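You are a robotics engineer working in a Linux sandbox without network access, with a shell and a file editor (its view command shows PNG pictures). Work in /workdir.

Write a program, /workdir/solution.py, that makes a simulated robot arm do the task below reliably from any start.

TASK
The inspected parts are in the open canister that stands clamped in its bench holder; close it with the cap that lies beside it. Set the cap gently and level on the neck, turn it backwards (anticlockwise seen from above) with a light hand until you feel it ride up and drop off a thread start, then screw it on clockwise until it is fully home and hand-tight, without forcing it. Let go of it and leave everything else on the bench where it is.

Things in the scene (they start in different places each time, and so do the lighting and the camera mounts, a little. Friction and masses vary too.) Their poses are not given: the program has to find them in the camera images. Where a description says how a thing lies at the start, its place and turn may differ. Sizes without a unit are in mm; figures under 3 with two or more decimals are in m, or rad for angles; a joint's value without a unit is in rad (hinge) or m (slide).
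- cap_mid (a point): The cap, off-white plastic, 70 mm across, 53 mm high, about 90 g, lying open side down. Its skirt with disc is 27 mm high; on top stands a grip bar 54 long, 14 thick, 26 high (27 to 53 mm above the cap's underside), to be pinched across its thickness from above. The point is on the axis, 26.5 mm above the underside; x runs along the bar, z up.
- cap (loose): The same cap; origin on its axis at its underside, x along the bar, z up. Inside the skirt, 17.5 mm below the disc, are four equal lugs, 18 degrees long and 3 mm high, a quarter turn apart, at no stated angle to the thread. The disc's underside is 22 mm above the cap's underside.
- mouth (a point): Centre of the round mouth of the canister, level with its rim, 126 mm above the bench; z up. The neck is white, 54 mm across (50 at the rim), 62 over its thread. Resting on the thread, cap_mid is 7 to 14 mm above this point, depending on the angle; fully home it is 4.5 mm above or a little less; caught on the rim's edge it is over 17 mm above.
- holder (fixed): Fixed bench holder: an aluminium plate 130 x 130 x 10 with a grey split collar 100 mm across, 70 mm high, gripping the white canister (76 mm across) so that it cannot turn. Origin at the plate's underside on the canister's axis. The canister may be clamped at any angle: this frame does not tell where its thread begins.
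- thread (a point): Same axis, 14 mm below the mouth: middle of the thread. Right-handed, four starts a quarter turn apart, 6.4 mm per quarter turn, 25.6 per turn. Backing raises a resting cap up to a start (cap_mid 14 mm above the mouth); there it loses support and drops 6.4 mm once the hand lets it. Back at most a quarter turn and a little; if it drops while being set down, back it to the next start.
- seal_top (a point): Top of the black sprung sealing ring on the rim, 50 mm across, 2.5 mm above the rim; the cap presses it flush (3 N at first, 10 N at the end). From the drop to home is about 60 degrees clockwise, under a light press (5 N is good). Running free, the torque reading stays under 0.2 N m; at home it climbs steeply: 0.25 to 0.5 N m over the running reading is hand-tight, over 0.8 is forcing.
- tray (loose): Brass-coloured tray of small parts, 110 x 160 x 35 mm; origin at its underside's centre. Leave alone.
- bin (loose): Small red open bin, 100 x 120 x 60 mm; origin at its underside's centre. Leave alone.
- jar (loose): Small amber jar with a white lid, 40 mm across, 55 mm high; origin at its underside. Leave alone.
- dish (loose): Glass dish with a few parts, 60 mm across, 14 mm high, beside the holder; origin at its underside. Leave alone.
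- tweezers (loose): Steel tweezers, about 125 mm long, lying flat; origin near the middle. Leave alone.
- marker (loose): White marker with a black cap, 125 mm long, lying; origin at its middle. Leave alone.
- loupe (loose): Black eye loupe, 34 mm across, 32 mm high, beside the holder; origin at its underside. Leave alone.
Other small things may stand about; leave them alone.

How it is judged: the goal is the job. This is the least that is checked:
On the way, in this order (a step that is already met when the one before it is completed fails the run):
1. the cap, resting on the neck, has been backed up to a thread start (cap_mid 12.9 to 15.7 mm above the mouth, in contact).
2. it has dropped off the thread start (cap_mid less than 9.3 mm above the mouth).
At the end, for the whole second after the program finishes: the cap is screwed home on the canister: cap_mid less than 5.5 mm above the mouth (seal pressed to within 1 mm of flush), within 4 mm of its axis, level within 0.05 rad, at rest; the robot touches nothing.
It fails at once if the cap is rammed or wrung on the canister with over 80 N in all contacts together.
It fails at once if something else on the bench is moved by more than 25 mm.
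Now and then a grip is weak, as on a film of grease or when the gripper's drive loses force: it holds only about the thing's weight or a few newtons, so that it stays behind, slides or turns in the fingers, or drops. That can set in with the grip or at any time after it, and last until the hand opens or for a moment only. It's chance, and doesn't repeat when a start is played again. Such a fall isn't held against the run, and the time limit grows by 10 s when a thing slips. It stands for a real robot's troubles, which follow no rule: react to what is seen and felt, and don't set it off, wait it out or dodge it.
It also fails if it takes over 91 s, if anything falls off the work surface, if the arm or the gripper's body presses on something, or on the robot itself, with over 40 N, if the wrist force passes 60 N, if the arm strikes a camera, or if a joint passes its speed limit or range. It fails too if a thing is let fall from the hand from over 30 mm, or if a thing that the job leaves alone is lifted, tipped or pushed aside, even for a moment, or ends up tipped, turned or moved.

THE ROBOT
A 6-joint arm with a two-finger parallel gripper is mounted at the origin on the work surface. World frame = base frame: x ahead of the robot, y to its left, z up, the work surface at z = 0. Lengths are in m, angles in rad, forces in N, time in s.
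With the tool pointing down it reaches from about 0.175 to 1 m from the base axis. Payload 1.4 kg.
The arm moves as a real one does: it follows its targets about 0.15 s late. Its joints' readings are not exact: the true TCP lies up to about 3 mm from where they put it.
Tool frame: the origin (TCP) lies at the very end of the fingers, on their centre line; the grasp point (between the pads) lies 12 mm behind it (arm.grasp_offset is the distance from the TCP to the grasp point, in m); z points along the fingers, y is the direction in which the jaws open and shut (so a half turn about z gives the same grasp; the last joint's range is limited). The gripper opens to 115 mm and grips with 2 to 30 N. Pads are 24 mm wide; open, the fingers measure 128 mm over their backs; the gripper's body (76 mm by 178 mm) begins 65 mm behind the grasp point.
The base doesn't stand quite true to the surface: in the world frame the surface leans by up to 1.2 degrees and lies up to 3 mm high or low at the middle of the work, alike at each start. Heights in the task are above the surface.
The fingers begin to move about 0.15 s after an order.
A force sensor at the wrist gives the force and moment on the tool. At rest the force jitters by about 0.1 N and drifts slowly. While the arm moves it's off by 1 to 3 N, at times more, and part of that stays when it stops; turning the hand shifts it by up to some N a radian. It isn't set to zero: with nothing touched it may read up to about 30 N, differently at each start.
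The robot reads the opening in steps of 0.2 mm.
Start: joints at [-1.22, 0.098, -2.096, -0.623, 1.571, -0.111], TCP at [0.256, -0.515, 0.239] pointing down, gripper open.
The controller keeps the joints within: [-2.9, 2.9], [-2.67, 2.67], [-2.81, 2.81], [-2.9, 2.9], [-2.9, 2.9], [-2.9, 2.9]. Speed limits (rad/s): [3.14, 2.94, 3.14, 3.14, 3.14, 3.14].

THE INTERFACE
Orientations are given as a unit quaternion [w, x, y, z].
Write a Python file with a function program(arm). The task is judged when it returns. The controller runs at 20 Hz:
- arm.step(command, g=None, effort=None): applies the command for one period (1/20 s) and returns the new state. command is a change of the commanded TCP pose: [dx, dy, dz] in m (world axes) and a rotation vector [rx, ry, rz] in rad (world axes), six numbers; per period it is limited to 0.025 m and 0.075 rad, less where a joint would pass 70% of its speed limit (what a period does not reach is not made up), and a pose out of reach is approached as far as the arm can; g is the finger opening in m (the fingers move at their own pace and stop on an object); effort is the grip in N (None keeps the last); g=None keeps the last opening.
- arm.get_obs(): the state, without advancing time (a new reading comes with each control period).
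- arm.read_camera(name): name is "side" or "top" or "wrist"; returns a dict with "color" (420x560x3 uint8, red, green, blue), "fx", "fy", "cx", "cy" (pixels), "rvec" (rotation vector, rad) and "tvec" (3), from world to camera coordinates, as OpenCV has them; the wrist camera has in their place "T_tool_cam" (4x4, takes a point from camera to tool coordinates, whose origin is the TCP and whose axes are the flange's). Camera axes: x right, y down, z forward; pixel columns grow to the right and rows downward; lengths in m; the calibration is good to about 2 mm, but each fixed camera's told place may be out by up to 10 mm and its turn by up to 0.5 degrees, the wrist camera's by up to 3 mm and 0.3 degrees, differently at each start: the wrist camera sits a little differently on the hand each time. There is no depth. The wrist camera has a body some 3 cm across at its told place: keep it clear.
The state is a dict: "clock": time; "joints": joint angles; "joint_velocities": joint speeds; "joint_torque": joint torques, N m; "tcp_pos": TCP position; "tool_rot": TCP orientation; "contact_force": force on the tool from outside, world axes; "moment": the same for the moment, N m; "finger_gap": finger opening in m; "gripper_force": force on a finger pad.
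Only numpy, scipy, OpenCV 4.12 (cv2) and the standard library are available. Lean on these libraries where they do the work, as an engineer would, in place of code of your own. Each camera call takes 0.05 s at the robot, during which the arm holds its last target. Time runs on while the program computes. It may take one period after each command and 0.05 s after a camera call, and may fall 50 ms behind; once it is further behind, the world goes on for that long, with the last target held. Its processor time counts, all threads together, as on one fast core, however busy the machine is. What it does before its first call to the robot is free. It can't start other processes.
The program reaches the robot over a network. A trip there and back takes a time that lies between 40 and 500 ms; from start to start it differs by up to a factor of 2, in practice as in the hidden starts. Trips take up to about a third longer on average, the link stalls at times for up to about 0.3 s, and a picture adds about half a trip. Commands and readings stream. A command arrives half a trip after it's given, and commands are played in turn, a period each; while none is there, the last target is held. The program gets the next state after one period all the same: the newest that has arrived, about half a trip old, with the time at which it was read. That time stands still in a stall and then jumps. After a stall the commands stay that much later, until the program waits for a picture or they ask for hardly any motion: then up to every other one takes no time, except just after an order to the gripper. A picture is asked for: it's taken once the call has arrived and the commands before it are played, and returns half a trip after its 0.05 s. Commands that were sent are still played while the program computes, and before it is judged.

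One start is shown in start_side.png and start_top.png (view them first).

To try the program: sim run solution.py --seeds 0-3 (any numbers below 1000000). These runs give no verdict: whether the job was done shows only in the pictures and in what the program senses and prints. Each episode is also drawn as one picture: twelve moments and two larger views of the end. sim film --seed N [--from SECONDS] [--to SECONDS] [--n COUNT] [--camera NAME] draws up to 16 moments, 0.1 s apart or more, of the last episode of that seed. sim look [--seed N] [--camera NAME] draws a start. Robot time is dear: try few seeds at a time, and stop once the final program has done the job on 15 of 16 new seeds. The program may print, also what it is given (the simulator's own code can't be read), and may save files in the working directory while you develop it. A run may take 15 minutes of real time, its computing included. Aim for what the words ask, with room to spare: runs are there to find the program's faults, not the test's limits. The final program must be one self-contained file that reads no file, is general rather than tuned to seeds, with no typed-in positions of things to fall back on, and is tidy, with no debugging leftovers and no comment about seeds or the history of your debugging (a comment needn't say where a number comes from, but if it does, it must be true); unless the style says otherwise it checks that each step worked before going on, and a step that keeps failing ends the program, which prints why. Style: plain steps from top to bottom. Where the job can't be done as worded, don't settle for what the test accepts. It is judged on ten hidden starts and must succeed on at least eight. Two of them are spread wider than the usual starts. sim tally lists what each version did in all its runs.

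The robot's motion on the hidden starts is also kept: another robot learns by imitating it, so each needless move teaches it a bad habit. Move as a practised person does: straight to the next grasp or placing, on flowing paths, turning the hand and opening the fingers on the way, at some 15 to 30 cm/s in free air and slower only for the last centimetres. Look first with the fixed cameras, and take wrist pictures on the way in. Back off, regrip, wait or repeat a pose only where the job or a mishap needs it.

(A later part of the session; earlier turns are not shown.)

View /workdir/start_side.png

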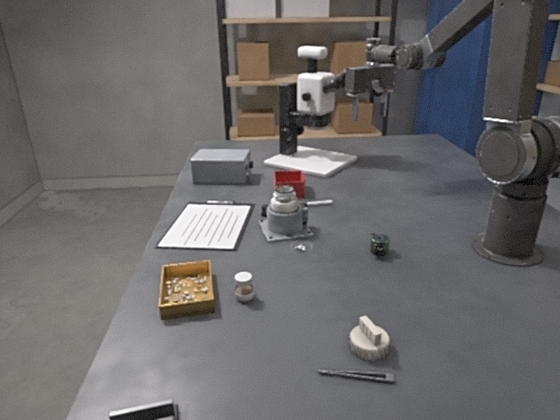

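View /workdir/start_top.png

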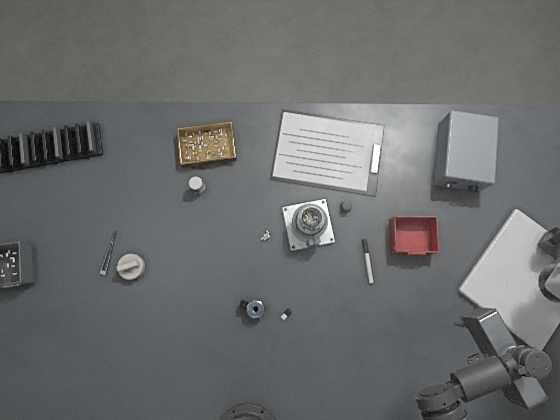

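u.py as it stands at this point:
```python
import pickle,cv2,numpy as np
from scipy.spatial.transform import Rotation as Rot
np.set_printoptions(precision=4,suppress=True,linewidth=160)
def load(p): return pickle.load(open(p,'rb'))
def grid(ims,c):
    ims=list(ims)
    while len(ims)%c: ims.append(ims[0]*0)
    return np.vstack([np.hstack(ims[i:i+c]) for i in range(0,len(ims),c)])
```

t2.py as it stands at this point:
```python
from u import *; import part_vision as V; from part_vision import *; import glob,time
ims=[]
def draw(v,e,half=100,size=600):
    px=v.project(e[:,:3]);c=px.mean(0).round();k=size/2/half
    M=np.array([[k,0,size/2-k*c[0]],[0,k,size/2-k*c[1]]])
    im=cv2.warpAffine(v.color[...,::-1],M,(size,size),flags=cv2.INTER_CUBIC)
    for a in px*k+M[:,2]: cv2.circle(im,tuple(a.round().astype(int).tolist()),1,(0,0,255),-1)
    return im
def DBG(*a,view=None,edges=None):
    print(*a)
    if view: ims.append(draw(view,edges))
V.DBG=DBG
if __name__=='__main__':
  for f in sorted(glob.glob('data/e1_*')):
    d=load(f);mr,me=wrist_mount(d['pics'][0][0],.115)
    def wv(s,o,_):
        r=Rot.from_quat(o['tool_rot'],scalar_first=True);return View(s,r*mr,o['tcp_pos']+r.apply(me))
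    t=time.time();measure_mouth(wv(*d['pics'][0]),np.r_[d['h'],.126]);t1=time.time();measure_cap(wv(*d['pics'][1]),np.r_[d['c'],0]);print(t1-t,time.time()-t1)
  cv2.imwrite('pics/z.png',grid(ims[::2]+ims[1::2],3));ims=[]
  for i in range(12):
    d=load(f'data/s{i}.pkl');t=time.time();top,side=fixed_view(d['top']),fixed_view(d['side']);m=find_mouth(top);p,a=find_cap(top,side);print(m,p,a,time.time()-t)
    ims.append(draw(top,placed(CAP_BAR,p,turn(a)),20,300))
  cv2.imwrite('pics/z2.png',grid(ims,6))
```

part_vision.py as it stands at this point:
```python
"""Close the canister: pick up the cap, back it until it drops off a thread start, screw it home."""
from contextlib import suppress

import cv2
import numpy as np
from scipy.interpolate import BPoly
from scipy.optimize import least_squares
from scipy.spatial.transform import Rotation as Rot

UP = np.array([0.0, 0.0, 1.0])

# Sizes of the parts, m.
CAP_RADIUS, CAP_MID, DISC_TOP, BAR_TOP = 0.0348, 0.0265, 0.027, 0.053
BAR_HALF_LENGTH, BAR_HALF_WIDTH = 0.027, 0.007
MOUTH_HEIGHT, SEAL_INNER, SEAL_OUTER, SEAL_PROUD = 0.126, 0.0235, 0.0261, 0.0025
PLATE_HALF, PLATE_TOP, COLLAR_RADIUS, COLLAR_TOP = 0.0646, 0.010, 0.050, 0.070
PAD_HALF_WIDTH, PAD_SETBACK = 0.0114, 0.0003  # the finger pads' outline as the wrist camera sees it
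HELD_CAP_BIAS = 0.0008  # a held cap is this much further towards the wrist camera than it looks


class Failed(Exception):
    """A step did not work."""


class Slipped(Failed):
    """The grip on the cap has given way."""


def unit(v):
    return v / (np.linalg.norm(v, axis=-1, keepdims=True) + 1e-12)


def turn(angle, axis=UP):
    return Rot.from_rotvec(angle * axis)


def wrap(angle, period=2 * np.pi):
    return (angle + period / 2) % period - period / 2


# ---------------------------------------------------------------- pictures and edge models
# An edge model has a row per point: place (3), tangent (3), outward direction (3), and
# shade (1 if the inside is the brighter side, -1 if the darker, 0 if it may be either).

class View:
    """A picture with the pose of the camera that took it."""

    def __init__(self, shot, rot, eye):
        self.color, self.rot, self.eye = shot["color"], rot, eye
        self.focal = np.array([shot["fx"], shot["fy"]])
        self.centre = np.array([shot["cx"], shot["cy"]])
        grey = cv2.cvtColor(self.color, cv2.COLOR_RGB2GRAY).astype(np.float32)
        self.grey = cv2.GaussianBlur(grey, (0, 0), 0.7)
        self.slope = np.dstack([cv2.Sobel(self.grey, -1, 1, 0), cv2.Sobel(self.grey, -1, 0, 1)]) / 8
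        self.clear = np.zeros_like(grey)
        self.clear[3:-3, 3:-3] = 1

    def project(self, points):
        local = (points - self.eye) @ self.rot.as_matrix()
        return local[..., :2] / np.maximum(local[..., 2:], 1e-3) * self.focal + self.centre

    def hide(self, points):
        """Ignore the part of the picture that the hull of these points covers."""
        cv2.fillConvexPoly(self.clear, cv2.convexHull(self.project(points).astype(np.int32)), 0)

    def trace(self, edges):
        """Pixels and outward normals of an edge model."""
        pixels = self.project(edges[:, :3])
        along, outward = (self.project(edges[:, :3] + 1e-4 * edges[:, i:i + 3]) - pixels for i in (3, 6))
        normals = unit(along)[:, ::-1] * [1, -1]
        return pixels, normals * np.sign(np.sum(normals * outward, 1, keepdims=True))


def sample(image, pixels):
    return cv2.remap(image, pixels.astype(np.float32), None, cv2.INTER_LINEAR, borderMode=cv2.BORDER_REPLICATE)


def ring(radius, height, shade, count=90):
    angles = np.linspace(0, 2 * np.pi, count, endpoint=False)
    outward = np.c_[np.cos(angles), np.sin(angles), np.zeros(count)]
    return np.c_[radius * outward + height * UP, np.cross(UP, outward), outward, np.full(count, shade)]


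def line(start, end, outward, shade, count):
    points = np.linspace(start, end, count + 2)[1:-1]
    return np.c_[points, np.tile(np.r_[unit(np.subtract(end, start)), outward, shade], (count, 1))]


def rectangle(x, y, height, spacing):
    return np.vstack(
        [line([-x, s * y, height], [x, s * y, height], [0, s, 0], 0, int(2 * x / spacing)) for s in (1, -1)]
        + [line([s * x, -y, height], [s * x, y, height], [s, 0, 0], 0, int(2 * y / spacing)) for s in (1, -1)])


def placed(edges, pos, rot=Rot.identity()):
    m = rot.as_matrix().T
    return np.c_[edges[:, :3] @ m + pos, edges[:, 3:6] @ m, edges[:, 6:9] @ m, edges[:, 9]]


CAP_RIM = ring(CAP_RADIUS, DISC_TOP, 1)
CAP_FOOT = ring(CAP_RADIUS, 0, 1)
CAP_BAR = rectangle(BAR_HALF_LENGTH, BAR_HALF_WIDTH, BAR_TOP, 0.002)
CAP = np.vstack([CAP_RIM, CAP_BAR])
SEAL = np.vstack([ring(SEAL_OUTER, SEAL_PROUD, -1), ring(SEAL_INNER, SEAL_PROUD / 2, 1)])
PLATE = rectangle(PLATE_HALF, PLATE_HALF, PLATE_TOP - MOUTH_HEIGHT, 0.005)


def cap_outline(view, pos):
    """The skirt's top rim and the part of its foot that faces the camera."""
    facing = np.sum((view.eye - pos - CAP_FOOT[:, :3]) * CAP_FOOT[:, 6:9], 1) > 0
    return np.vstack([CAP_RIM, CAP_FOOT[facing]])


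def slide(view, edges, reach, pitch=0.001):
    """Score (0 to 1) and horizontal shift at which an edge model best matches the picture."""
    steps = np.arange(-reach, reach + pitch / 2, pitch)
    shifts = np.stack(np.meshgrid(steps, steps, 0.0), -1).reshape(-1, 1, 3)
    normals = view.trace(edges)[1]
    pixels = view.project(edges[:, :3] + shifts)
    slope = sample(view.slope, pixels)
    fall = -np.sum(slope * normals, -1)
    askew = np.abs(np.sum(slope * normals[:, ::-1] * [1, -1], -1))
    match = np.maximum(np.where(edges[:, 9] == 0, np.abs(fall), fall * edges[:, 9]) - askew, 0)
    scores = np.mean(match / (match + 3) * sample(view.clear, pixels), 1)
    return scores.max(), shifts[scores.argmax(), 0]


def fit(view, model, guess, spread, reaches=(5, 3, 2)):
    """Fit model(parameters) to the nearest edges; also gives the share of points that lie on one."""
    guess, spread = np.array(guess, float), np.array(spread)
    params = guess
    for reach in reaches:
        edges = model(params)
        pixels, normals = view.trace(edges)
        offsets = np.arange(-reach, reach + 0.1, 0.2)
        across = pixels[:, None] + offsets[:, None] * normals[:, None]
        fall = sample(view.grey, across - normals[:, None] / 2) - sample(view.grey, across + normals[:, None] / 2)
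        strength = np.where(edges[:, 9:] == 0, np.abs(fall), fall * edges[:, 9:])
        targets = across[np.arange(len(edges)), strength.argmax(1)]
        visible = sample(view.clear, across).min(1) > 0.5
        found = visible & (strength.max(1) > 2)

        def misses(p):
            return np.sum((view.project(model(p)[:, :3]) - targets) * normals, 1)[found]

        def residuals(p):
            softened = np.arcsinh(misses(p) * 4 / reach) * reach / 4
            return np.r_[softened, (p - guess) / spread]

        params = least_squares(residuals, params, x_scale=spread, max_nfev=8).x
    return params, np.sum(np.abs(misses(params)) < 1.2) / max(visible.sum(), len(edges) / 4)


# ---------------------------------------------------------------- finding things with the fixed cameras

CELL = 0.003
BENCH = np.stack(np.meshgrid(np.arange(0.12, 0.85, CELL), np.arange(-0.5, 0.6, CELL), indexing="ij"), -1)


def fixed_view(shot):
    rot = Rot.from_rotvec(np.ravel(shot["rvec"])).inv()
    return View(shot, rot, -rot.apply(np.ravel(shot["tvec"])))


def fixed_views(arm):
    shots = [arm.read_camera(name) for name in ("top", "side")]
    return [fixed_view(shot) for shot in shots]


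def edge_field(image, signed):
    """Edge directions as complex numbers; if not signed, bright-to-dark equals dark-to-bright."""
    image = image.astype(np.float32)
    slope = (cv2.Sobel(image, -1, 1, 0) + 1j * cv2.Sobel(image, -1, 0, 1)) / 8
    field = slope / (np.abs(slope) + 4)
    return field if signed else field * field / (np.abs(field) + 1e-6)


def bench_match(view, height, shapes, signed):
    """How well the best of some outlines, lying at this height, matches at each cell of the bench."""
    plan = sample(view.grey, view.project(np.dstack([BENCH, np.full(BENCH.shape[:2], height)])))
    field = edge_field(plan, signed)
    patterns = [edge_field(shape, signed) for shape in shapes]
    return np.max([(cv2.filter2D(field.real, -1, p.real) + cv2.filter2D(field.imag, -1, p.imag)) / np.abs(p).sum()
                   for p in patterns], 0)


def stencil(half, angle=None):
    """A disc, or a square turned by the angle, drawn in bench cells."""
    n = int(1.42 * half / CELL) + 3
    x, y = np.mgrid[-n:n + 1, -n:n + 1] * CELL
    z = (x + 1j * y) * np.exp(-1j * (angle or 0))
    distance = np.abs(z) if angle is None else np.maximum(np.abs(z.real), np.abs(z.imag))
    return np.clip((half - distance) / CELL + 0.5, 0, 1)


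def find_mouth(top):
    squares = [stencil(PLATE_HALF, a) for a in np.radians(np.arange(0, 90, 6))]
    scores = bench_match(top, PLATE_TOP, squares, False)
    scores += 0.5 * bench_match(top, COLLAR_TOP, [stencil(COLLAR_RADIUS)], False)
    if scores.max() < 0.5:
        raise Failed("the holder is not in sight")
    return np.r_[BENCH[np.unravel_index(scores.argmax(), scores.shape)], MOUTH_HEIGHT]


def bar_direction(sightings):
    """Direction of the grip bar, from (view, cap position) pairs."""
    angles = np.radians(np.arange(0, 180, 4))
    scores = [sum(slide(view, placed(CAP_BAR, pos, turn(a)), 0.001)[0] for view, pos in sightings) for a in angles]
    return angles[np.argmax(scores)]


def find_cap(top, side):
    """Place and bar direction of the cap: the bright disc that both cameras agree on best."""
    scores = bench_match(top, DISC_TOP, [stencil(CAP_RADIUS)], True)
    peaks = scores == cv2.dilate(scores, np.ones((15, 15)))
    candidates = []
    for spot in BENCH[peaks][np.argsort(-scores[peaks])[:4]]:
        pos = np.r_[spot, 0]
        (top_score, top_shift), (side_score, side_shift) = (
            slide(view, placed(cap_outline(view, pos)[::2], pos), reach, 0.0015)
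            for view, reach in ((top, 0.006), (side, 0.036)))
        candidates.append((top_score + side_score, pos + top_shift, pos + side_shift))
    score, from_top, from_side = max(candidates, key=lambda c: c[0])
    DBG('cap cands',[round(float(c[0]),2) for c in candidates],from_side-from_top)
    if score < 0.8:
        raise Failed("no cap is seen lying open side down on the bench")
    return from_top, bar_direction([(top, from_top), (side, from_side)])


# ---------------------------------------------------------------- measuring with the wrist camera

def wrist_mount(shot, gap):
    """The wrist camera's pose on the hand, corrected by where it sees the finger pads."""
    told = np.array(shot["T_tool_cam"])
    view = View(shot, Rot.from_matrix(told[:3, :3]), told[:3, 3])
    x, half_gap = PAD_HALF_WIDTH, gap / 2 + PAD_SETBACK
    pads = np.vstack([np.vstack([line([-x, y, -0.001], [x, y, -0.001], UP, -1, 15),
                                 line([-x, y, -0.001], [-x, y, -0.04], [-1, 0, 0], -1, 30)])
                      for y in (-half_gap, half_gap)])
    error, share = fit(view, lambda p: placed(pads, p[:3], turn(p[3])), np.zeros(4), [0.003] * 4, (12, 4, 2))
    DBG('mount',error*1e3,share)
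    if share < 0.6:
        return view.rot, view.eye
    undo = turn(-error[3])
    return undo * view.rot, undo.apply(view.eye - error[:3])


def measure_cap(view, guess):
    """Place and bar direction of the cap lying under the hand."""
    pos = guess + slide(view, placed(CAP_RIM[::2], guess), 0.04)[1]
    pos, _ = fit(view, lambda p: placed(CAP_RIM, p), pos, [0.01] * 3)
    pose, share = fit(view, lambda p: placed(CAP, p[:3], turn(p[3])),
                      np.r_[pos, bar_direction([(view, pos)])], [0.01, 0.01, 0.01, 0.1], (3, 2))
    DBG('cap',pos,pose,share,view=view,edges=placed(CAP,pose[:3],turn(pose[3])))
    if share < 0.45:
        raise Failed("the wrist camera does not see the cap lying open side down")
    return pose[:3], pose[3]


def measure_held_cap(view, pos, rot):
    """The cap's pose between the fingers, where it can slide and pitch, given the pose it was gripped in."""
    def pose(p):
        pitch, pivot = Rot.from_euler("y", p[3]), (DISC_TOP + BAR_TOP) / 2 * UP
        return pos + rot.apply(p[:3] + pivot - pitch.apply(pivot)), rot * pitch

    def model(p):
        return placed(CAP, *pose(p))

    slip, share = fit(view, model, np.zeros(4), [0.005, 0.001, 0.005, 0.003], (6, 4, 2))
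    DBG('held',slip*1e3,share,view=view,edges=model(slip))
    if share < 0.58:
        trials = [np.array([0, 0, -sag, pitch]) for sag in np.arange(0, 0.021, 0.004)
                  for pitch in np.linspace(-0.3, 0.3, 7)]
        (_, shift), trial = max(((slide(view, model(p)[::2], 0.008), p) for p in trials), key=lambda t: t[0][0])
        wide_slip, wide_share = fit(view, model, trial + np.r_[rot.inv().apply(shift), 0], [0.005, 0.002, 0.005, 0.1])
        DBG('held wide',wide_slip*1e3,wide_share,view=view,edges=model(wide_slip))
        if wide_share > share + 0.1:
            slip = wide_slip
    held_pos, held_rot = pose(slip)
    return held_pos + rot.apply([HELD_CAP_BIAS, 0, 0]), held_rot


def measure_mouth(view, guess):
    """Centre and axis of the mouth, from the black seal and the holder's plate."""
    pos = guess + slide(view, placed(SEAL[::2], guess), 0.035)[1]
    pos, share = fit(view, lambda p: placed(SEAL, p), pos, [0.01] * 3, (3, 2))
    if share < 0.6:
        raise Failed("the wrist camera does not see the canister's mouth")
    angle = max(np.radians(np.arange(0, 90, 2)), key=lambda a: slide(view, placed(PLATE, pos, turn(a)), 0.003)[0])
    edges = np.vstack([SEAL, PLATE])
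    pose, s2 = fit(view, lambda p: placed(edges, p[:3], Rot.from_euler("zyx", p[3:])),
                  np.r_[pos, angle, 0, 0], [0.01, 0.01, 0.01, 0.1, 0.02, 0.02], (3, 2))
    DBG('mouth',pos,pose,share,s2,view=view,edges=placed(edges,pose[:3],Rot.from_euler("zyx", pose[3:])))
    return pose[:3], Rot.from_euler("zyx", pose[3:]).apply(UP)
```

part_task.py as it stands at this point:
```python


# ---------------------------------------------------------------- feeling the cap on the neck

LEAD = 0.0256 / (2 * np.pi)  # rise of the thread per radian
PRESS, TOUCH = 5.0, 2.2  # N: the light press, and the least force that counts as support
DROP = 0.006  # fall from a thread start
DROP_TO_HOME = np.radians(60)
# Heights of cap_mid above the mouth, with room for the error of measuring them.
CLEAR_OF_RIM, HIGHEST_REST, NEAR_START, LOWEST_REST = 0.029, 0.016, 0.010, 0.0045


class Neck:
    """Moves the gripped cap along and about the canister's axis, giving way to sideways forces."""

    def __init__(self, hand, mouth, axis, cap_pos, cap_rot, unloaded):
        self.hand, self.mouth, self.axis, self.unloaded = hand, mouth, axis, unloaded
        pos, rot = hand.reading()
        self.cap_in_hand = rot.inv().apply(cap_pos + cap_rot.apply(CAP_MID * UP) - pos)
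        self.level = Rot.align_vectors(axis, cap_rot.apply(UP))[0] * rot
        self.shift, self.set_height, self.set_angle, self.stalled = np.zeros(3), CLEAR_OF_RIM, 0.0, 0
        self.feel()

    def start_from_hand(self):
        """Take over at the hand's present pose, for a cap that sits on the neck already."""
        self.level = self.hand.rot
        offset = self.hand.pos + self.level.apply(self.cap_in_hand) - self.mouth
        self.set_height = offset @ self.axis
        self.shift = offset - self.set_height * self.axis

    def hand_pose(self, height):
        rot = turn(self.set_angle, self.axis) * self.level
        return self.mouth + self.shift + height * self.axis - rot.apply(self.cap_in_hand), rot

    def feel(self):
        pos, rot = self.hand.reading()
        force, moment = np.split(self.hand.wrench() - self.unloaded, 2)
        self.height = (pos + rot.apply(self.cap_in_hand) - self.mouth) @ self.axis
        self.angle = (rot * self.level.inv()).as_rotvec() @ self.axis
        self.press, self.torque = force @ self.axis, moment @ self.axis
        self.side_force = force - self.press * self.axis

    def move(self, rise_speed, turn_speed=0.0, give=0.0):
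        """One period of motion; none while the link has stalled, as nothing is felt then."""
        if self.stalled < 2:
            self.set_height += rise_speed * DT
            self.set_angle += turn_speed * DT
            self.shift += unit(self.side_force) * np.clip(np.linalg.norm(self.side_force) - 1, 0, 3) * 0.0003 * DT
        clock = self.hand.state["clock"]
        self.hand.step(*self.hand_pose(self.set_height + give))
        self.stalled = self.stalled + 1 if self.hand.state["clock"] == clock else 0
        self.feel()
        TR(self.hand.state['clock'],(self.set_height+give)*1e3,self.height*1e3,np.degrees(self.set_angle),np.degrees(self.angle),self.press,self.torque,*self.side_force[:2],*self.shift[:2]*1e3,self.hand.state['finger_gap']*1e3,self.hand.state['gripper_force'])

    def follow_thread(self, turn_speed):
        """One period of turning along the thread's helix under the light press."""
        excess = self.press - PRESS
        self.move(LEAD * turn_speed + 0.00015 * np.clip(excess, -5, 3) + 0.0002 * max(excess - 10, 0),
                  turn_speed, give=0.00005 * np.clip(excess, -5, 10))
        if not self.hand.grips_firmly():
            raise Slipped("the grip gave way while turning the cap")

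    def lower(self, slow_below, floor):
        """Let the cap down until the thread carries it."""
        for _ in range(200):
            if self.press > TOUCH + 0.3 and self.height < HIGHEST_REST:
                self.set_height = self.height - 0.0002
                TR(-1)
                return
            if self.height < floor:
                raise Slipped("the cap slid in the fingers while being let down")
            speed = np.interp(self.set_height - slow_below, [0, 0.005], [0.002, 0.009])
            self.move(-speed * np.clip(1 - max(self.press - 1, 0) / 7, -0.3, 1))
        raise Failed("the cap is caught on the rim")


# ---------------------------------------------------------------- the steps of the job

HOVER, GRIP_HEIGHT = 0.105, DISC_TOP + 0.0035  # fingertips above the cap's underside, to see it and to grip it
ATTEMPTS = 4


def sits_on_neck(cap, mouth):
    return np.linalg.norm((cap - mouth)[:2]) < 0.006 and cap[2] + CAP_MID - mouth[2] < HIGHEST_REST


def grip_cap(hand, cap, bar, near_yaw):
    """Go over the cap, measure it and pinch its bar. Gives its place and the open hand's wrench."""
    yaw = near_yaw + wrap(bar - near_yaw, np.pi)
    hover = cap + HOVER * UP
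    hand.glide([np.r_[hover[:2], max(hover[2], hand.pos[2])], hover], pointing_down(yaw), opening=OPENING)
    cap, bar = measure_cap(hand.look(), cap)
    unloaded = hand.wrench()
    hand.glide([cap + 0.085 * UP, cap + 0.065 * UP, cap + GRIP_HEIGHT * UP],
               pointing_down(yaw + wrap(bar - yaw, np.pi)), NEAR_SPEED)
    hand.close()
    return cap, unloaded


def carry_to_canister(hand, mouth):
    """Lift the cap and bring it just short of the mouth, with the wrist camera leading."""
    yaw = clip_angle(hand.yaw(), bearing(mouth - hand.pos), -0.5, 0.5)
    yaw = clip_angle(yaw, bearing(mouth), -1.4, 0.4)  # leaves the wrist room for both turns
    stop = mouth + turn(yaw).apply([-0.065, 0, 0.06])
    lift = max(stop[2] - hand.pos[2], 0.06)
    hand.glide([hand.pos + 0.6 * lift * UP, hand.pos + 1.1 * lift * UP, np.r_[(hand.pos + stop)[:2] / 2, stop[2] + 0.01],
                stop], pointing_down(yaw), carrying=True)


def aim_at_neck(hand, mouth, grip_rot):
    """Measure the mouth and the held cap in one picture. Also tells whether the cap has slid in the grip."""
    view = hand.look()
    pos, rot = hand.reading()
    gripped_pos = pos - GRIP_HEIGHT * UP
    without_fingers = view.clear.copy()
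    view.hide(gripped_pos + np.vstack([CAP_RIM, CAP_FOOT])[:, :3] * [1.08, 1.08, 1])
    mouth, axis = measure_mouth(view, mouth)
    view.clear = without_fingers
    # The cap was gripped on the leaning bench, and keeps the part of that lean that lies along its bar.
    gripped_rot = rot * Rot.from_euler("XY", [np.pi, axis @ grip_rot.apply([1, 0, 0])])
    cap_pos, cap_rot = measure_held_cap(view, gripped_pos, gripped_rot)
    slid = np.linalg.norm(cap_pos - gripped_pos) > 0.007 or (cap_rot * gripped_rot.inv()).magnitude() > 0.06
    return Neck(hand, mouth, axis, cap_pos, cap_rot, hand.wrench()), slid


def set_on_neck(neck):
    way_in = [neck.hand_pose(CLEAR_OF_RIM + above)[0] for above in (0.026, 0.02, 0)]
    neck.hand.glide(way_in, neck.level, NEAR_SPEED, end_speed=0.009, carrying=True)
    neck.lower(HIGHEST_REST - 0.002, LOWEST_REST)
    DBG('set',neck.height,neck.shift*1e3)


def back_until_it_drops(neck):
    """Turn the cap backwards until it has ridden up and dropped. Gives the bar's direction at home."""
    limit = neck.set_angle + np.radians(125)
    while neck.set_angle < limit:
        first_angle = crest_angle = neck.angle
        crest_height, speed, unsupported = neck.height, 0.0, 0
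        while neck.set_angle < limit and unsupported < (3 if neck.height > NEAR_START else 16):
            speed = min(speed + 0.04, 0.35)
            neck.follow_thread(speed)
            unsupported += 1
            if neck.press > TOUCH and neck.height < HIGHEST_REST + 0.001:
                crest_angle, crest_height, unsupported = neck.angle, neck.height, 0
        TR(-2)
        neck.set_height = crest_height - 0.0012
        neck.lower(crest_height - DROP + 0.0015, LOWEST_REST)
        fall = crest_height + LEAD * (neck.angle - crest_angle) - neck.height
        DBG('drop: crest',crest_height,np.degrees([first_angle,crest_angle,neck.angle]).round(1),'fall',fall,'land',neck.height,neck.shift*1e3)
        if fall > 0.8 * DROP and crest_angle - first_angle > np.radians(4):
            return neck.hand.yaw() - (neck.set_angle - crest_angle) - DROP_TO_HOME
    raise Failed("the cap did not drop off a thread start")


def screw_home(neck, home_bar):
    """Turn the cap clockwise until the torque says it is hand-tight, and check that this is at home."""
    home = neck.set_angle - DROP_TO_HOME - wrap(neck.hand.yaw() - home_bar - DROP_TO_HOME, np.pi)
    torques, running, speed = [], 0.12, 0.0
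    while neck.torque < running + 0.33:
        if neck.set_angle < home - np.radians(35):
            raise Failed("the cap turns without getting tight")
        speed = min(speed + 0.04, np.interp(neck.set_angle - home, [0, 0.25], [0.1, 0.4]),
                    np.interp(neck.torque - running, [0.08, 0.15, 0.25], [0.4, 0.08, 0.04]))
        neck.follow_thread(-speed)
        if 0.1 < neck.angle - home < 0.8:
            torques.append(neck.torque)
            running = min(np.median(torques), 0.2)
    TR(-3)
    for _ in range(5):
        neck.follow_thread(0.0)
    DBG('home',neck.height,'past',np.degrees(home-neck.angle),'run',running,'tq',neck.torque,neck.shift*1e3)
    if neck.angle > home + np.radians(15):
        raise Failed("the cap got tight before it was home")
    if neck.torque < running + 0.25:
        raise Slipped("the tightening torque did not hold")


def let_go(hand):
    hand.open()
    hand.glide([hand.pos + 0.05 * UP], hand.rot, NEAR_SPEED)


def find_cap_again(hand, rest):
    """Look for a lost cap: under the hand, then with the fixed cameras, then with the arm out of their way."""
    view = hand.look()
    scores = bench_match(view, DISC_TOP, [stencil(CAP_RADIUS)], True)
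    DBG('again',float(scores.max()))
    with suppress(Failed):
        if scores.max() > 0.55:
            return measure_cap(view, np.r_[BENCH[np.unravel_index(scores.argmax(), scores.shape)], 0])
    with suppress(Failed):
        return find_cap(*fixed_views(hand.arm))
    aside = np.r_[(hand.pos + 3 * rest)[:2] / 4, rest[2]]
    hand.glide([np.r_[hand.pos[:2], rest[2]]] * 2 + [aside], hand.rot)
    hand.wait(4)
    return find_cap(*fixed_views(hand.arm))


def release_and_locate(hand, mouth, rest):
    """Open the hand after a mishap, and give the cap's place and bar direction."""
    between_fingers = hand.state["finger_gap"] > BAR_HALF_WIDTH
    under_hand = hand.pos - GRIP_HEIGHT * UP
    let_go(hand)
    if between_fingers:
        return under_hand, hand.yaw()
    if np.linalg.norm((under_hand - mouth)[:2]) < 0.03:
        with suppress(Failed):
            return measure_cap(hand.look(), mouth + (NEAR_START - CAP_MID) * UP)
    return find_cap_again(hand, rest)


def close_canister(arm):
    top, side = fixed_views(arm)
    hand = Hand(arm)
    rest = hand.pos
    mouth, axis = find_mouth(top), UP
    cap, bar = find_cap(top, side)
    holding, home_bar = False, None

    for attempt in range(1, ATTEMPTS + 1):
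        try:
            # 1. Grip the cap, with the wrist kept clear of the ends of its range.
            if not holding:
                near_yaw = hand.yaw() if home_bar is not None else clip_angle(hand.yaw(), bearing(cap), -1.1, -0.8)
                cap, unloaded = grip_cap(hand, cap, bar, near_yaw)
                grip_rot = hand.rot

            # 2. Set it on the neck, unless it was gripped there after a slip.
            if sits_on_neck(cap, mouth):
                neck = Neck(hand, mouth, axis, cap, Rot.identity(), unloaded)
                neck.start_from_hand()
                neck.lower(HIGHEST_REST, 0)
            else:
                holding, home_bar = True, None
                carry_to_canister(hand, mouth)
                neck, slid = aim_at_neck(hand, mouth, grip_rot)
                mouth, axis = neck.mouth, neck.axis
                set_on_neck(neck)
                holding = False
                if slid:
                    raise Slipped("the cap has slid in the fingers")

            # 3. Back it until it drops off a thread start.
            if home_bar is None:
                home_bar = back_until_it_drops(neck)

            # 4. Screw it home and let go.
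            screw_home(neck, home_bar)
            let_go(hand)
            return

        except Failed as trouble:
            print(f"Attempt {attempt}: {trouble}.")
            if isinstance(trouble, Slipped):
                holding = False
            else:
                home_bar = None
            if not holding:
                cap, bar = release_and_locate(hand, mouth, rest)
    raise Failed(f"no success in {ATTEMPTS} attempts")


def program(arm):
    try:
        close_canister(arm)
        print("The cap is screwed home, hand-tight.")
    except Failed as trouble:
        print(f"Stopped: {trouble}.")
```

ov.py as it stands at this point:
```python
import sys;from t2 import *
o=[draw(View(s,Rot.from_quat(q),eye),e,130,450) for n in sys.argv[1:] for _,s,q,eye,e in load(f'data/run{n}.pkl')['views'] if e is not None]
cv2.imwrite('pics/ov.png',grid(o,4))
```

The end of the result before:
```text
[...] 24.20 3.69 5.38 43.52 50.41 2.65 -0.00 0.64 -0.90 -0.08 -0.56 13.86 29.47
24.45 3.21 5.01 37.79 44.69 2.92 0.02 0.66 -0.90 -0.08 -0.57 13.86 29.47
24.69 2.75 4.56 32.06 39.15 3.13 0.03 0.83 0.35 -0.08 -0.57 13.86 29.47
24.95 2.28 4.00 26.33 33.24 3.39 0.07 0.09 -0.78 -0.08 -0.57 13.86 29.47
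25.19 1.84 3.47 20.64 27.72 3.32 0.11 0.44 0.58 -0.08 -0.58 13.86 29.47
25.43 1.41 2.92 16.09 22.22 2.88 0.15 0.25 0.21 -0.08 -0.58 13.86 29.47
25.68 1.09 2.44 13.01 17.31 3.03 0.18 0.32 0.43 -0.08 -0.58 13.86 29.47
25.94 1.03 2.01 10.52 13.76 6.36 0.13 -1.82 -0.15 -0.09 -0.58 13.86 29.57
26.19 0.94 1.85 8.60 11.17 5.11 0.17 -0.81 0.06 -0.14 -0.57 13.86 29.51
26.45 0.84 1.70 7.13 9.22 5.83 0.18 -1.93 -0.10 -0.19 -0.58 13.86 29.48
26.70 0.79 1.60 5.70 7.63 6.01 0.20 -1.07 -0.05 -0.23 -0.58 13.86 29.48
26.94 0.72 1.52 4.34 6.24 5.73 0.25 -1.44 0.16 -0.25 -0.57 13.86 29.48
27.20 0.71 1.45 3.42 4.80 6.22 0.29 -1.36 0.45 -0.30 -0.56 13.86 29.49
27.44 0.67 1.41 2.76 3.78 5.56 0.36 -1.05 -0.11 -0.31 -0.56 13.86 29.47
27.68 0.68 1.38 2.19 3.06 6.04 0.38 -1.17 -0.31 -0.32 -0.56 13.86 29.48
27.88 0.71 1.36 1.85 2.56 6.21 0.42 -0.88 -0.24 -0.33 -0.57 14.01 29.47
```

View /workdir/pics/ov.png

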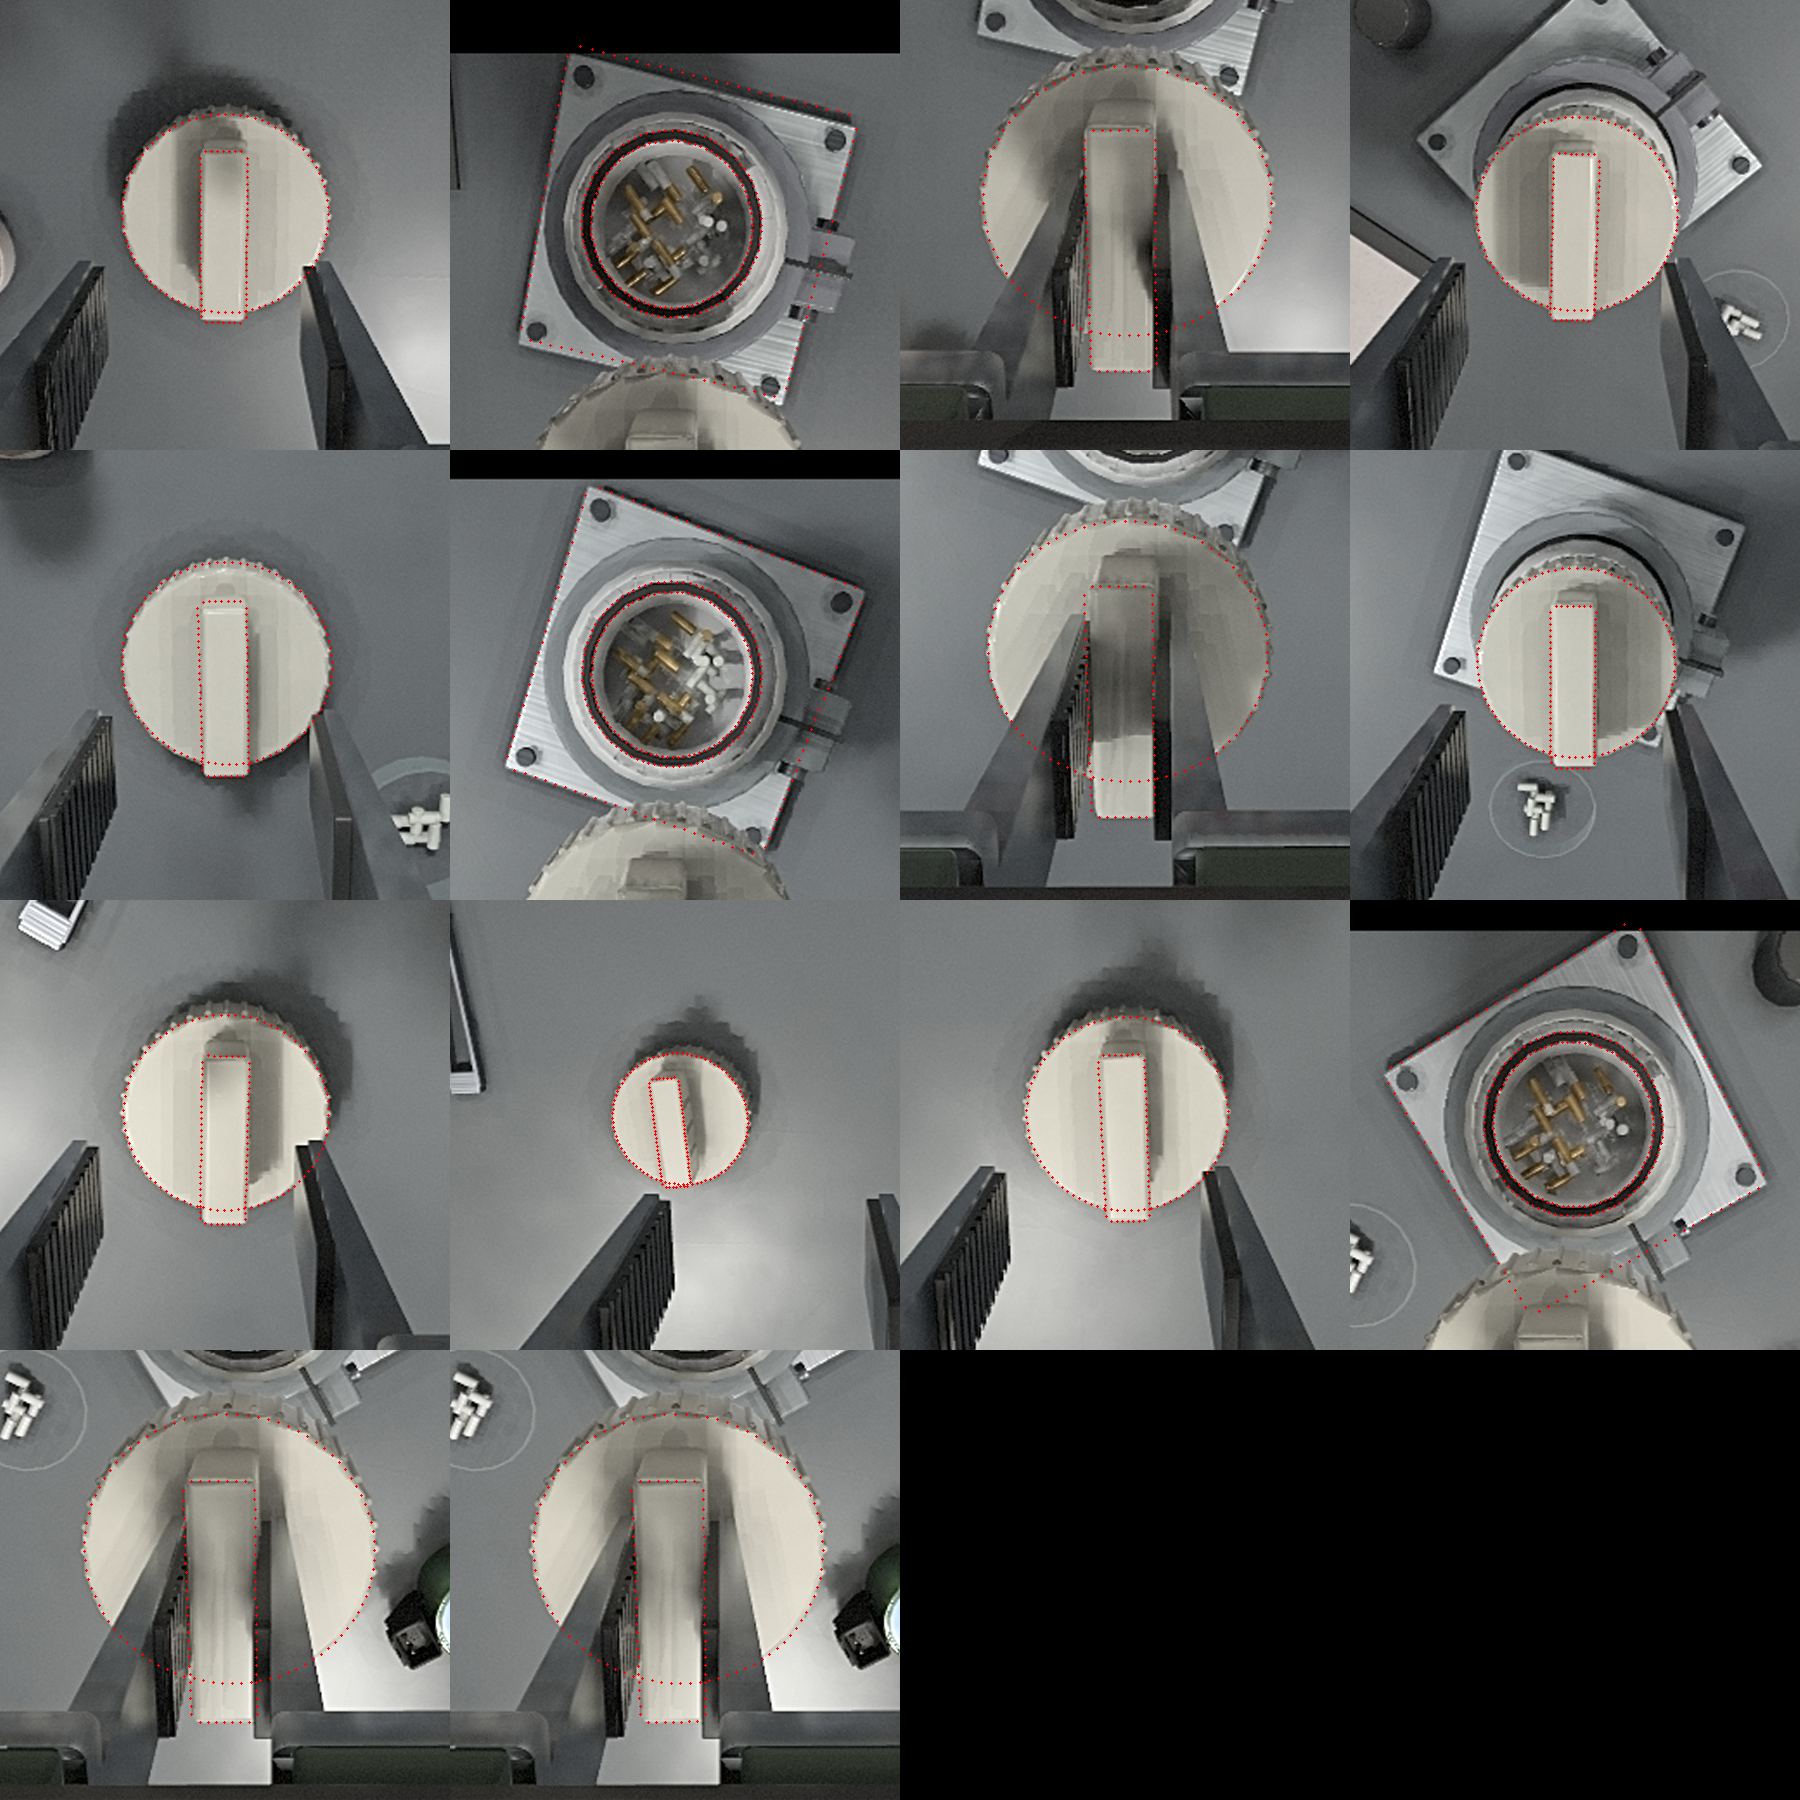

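```bash
cd /workdir; python3 - <<'E'
from u import *
print([ (round(o['clock'],1),round(o['joints'][5],3)) for p,r,o in load('data/run5.pkl')['log'] if 37<o['clock']<38.2][::4])
s=open('part_vision.py').read()
a=s.index("    angle = max(np.radians(np.arange(0, 90, 2))")
s=s[:a]+'''    (_, shift), angle = max(((slide(view, placed(HOLDER, pos, turn(a)), 0.005), a)
                             for a in np.radians(np.arange(0, 90, 1.5))), key=lambda t: t[0][0])
    lean = np.array([-shift[0], shift[1]]) / (MOUTH_HEIGHT - PLATE_TOP)
    edges = np.vstack([SEAL, HOLDER])
    pose, _ = fit(view, lambda p: placed(edges, p[:3], Rot.from_euler("zyx", p[3:])),
                  np.r_[pos, angle, lean], [0.01, 0.01, 0.01, 0.1, 0.02, 0.02], (3, 2))
    DBG('mouth',pose,share,_,view=view,edges=placed(edges,pose[:3],Rot.from_euler("zyx", pose[3:])))
    return pose[:3], Rot.from_euler("zyx", pose[3:]).apply(UP)
'''
s=s.replace("PLATE = rectangle(PLATE_HALF, PLATE_HALF, PLATE_TOP - MOUTH_HEIGHT, 0.005)","HOLDER = placed(np.vstack([rectangle(PLATE_HALF, PLATE_HALF, PLATE_TOP, 0.005), ring(COLLAR_RADIUS, COLLAR_TOP, 0, 40)]),\n                -MOUTH_HEIGHT * UP)").replace("0.0646, 0.010, 0.050","0.0646, 0.010, 0.0497")
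s=s.replace("[0.005, 0.001, 0.005, 0.003]","[0.005, 0.00005, 0.005, 0.003]")
open('part_vision.py','w').write(s)

s=open('part_task.py').read()
def rep(a,b):
    global s
    assert a in s,a
    s=s.replace(a,b)
rep("CLEAR_OF_RIM, HIGHEST_REST, NEAR_START, LOWEST_REST = 0.029, 0.016, 0.010, 0.0045","CLEAR_OF_RIM, HIGHEST_REST, AT_START, AFTER_DROP, LOWEST_REST = 0.029, 0.016, 0.0135, 0.008, 0.0045")
rep("DROP = 0.006","CAP_WEIGHT = 0.9\nDROP = 0.006")
rep('''            self.shift += unit(self.side_force) * np.clip(np.linalg.norm(self.side_force) - 1, 0, 3) * 0.0003 * DT
''','''            drag = 1 + 0.5 * max(self.press, 0)  # friction on the thread says nothing about centring
            self.shift += unit(self.side_force) * np.clip(np.linalg.norm(self.side_force) - drag, 0, 3) * 0.0004 * DT
''')
rep('''while turning the cap")
''','''while turning the cap")
        if -np.sign(turn_speed) * (self.hand.state["joints"][5] + self.angle - self.set_angle) > WRIST_RANGE - 0.06:
            raise Failed("the wrist is at the end of its range")
''')
a=s.index("    def lower(");b=s.index("# ---------------------------------------------------------------- the steps")
s=s[:a]+'''    def lower(self, expected, floor):
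        """Let the cap down until the thread carries it, which should be between these two heights."""
        pressing = 0
        for _ in range(300):
            firm = self.press > PRESS
            pressing += firm
            if self.height < HIGHEST_REST and (firm or self.press > TOUCH + 0.3 and self.height < expected + 0.001):
                self.set_height = self.height - 0.0004
                TR(-1)
                return
            if self.height < floor:
                raise Slipped("the cap slid in the fingers while being let down")
            if pressing > 40:
                break
            speed = np.interp(self.set_height - expected, [0.0005, 0.0055], [0.002, 0.009])
            self.move(-speed * np.clip(1 - max(self.press - 1, 0) / 7, -0.3, 1))
        raise Failed("the cap is caught on the rim")


'''+s[b:]
rep("neck.lower(HIGHEST_REST - 0.002, LOWEST_REST)","neck.lower(AT_START, LOWEST_REST)")
a=s.index("        crest_height, speed, unsupported");b=s.index("        DBG('drop")
s=s[:a]+'''        crest_height, speed, fall = neck.height, 0.0, 0.0
        while neck.set_angle < limit and fall < 0.0003:
            speed = min(speed + 0.04, 0.35)
            neck.follow_thread(speed)
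            if neck.press > TOUCH:
                crest_angle, crest_height = neck.angle, neck.height
            fall = crest_height + LEAD * (neck.angle - crest_angle) - neck.height
        TR(-2)
        neck.set_height = min(neck.set_height, neck.height - 0.0007)
        helix = crest_height + LEAD * (neck.set_angle - crest_angle)
        neck.lower(max(helix - DROP, AFTER_DROP), LOWEST_REST)
        fall = helix - neck.height
'''+s[b:]
rep("np.radians(125)","np.radians(130)")
rep('''def grip_cap(''','''def grip_yaw(hand, cap, mouth):
    """A yaw of the hand that leaves the wrist room for the turns to come, give or take a quarter turn."""
    if not sits_on_neck(cap, mouth):
        return clip_angle(hand.yaw(), bearing(cap), -1.1, -0.5)
    backing = np.clip((AT_START - (cap[2] + CAP_MID - mouth[2])) / LEAD, 0, np.pi / 2)
    return bearing(cap) - 0.15 - backing / 2


def grip_cap(''')
rep("near_yaw = hand.yaw() if home_bar is not None else clip_angle(hand.yaw(), bearing(cap), -1.1, -0.8)","near_yaw = grip_yaw(hand, cap, mouth) if home_bar is None else hand.yaw()")
rep("# 1. Grip the cap, with the wrist kept clear of the ends of its range.","# 1. Grip the cap.")
rep("    unloaded = hand.wrench()\n","    unloaded = hand.wrench() - [0, 0, CAP_WEIGHT, 0, 0, 0]\n")
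rep("Gives its place and the open hand's wrench.","Gives its place, and the wrench with it hanging free.")
open('part_task.py','w').write(s)
E
cat > t6.py <<'E'
from t2 import *
for n in range(12):
    W=load(f'data/run{n}.pkl')['views']
    for (k,s,q,eye,e),nx in zip(W,W[1:]):
        if k=='mouth':
            v=View(s,Rot.from_quat(q),eye);c=nx[4][:90,:3];v.hide(np.vstack([c,c-.027*UP]));t=time.time();measure_mouth(v,e[:90,:3].mean(0)+[.01,-.01,-.002])
print(time.time()-t)
E
python3 t6.py
```

```text
[(37.0, np.float64(2.767)), (37.2, np.float64(2.834)), (37.4, np.float64(2.892)), (37.6, np.float64(2.898)), (37.8, np.float64(2.898)), (38.0, np.float64(2.898))]
mouth [ 0.5307 -0.0934  0.1254  1.0807 -0.005   0.0241] 1.0 0.9696969696969697
mouth [ 0.4294  0.0162  0.1271  0.4481 -0.0001  0.0238] 0.9611111111111111 0.9210526315789473
mouth [ 0.4368 -0.0545  0.1265  1.1575  0.0032  0.0233] 0.9944444444444445 0.9601328903654485
mouth [ 0.5022 -0.1931  0.124   0.0759 -0.0026  0.0258] 1.0 0.9627118644067797
mouth [ 0.5194 -0.1601  0.1245  1.1479 -0.001   0.0276] 0.9888888888888889 0.9658703071672355
mouth [ 0.6033 -0.0983  0.1255  1.3525 -0.0007  0.0233] 1.0 0.9765100671140939
mouth [ 0.4729 -0.0719  0.1259  1.4402 -0.0012  0.029 ] 1.0 0.9697986577181208
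mouth [ 0.4986 -0.16    0.1246  1.2914  0.0008  0.0258] 1.0 0.9668874172185431
mouth [ 0.5428 -0.1626  0.1251  0.2818  0.0043  0.0259] 1.0 0.9797297297297297
mouth [ 0.4983 -0.1088  0.1259  0.2743 -0.0002  0.0211] 1.0 0.9405940594059405
mouth [ 0.5182 -0.0697  0.1261  1.215  -0.0027  0.0243] 1.0 0.9831649831649831
mouth [ 0.4459 -0.1757  0.1245  1.0978  0.003   0.0243] 0.9944444444444445 0.9662162162162162
0.14914822578430176
```

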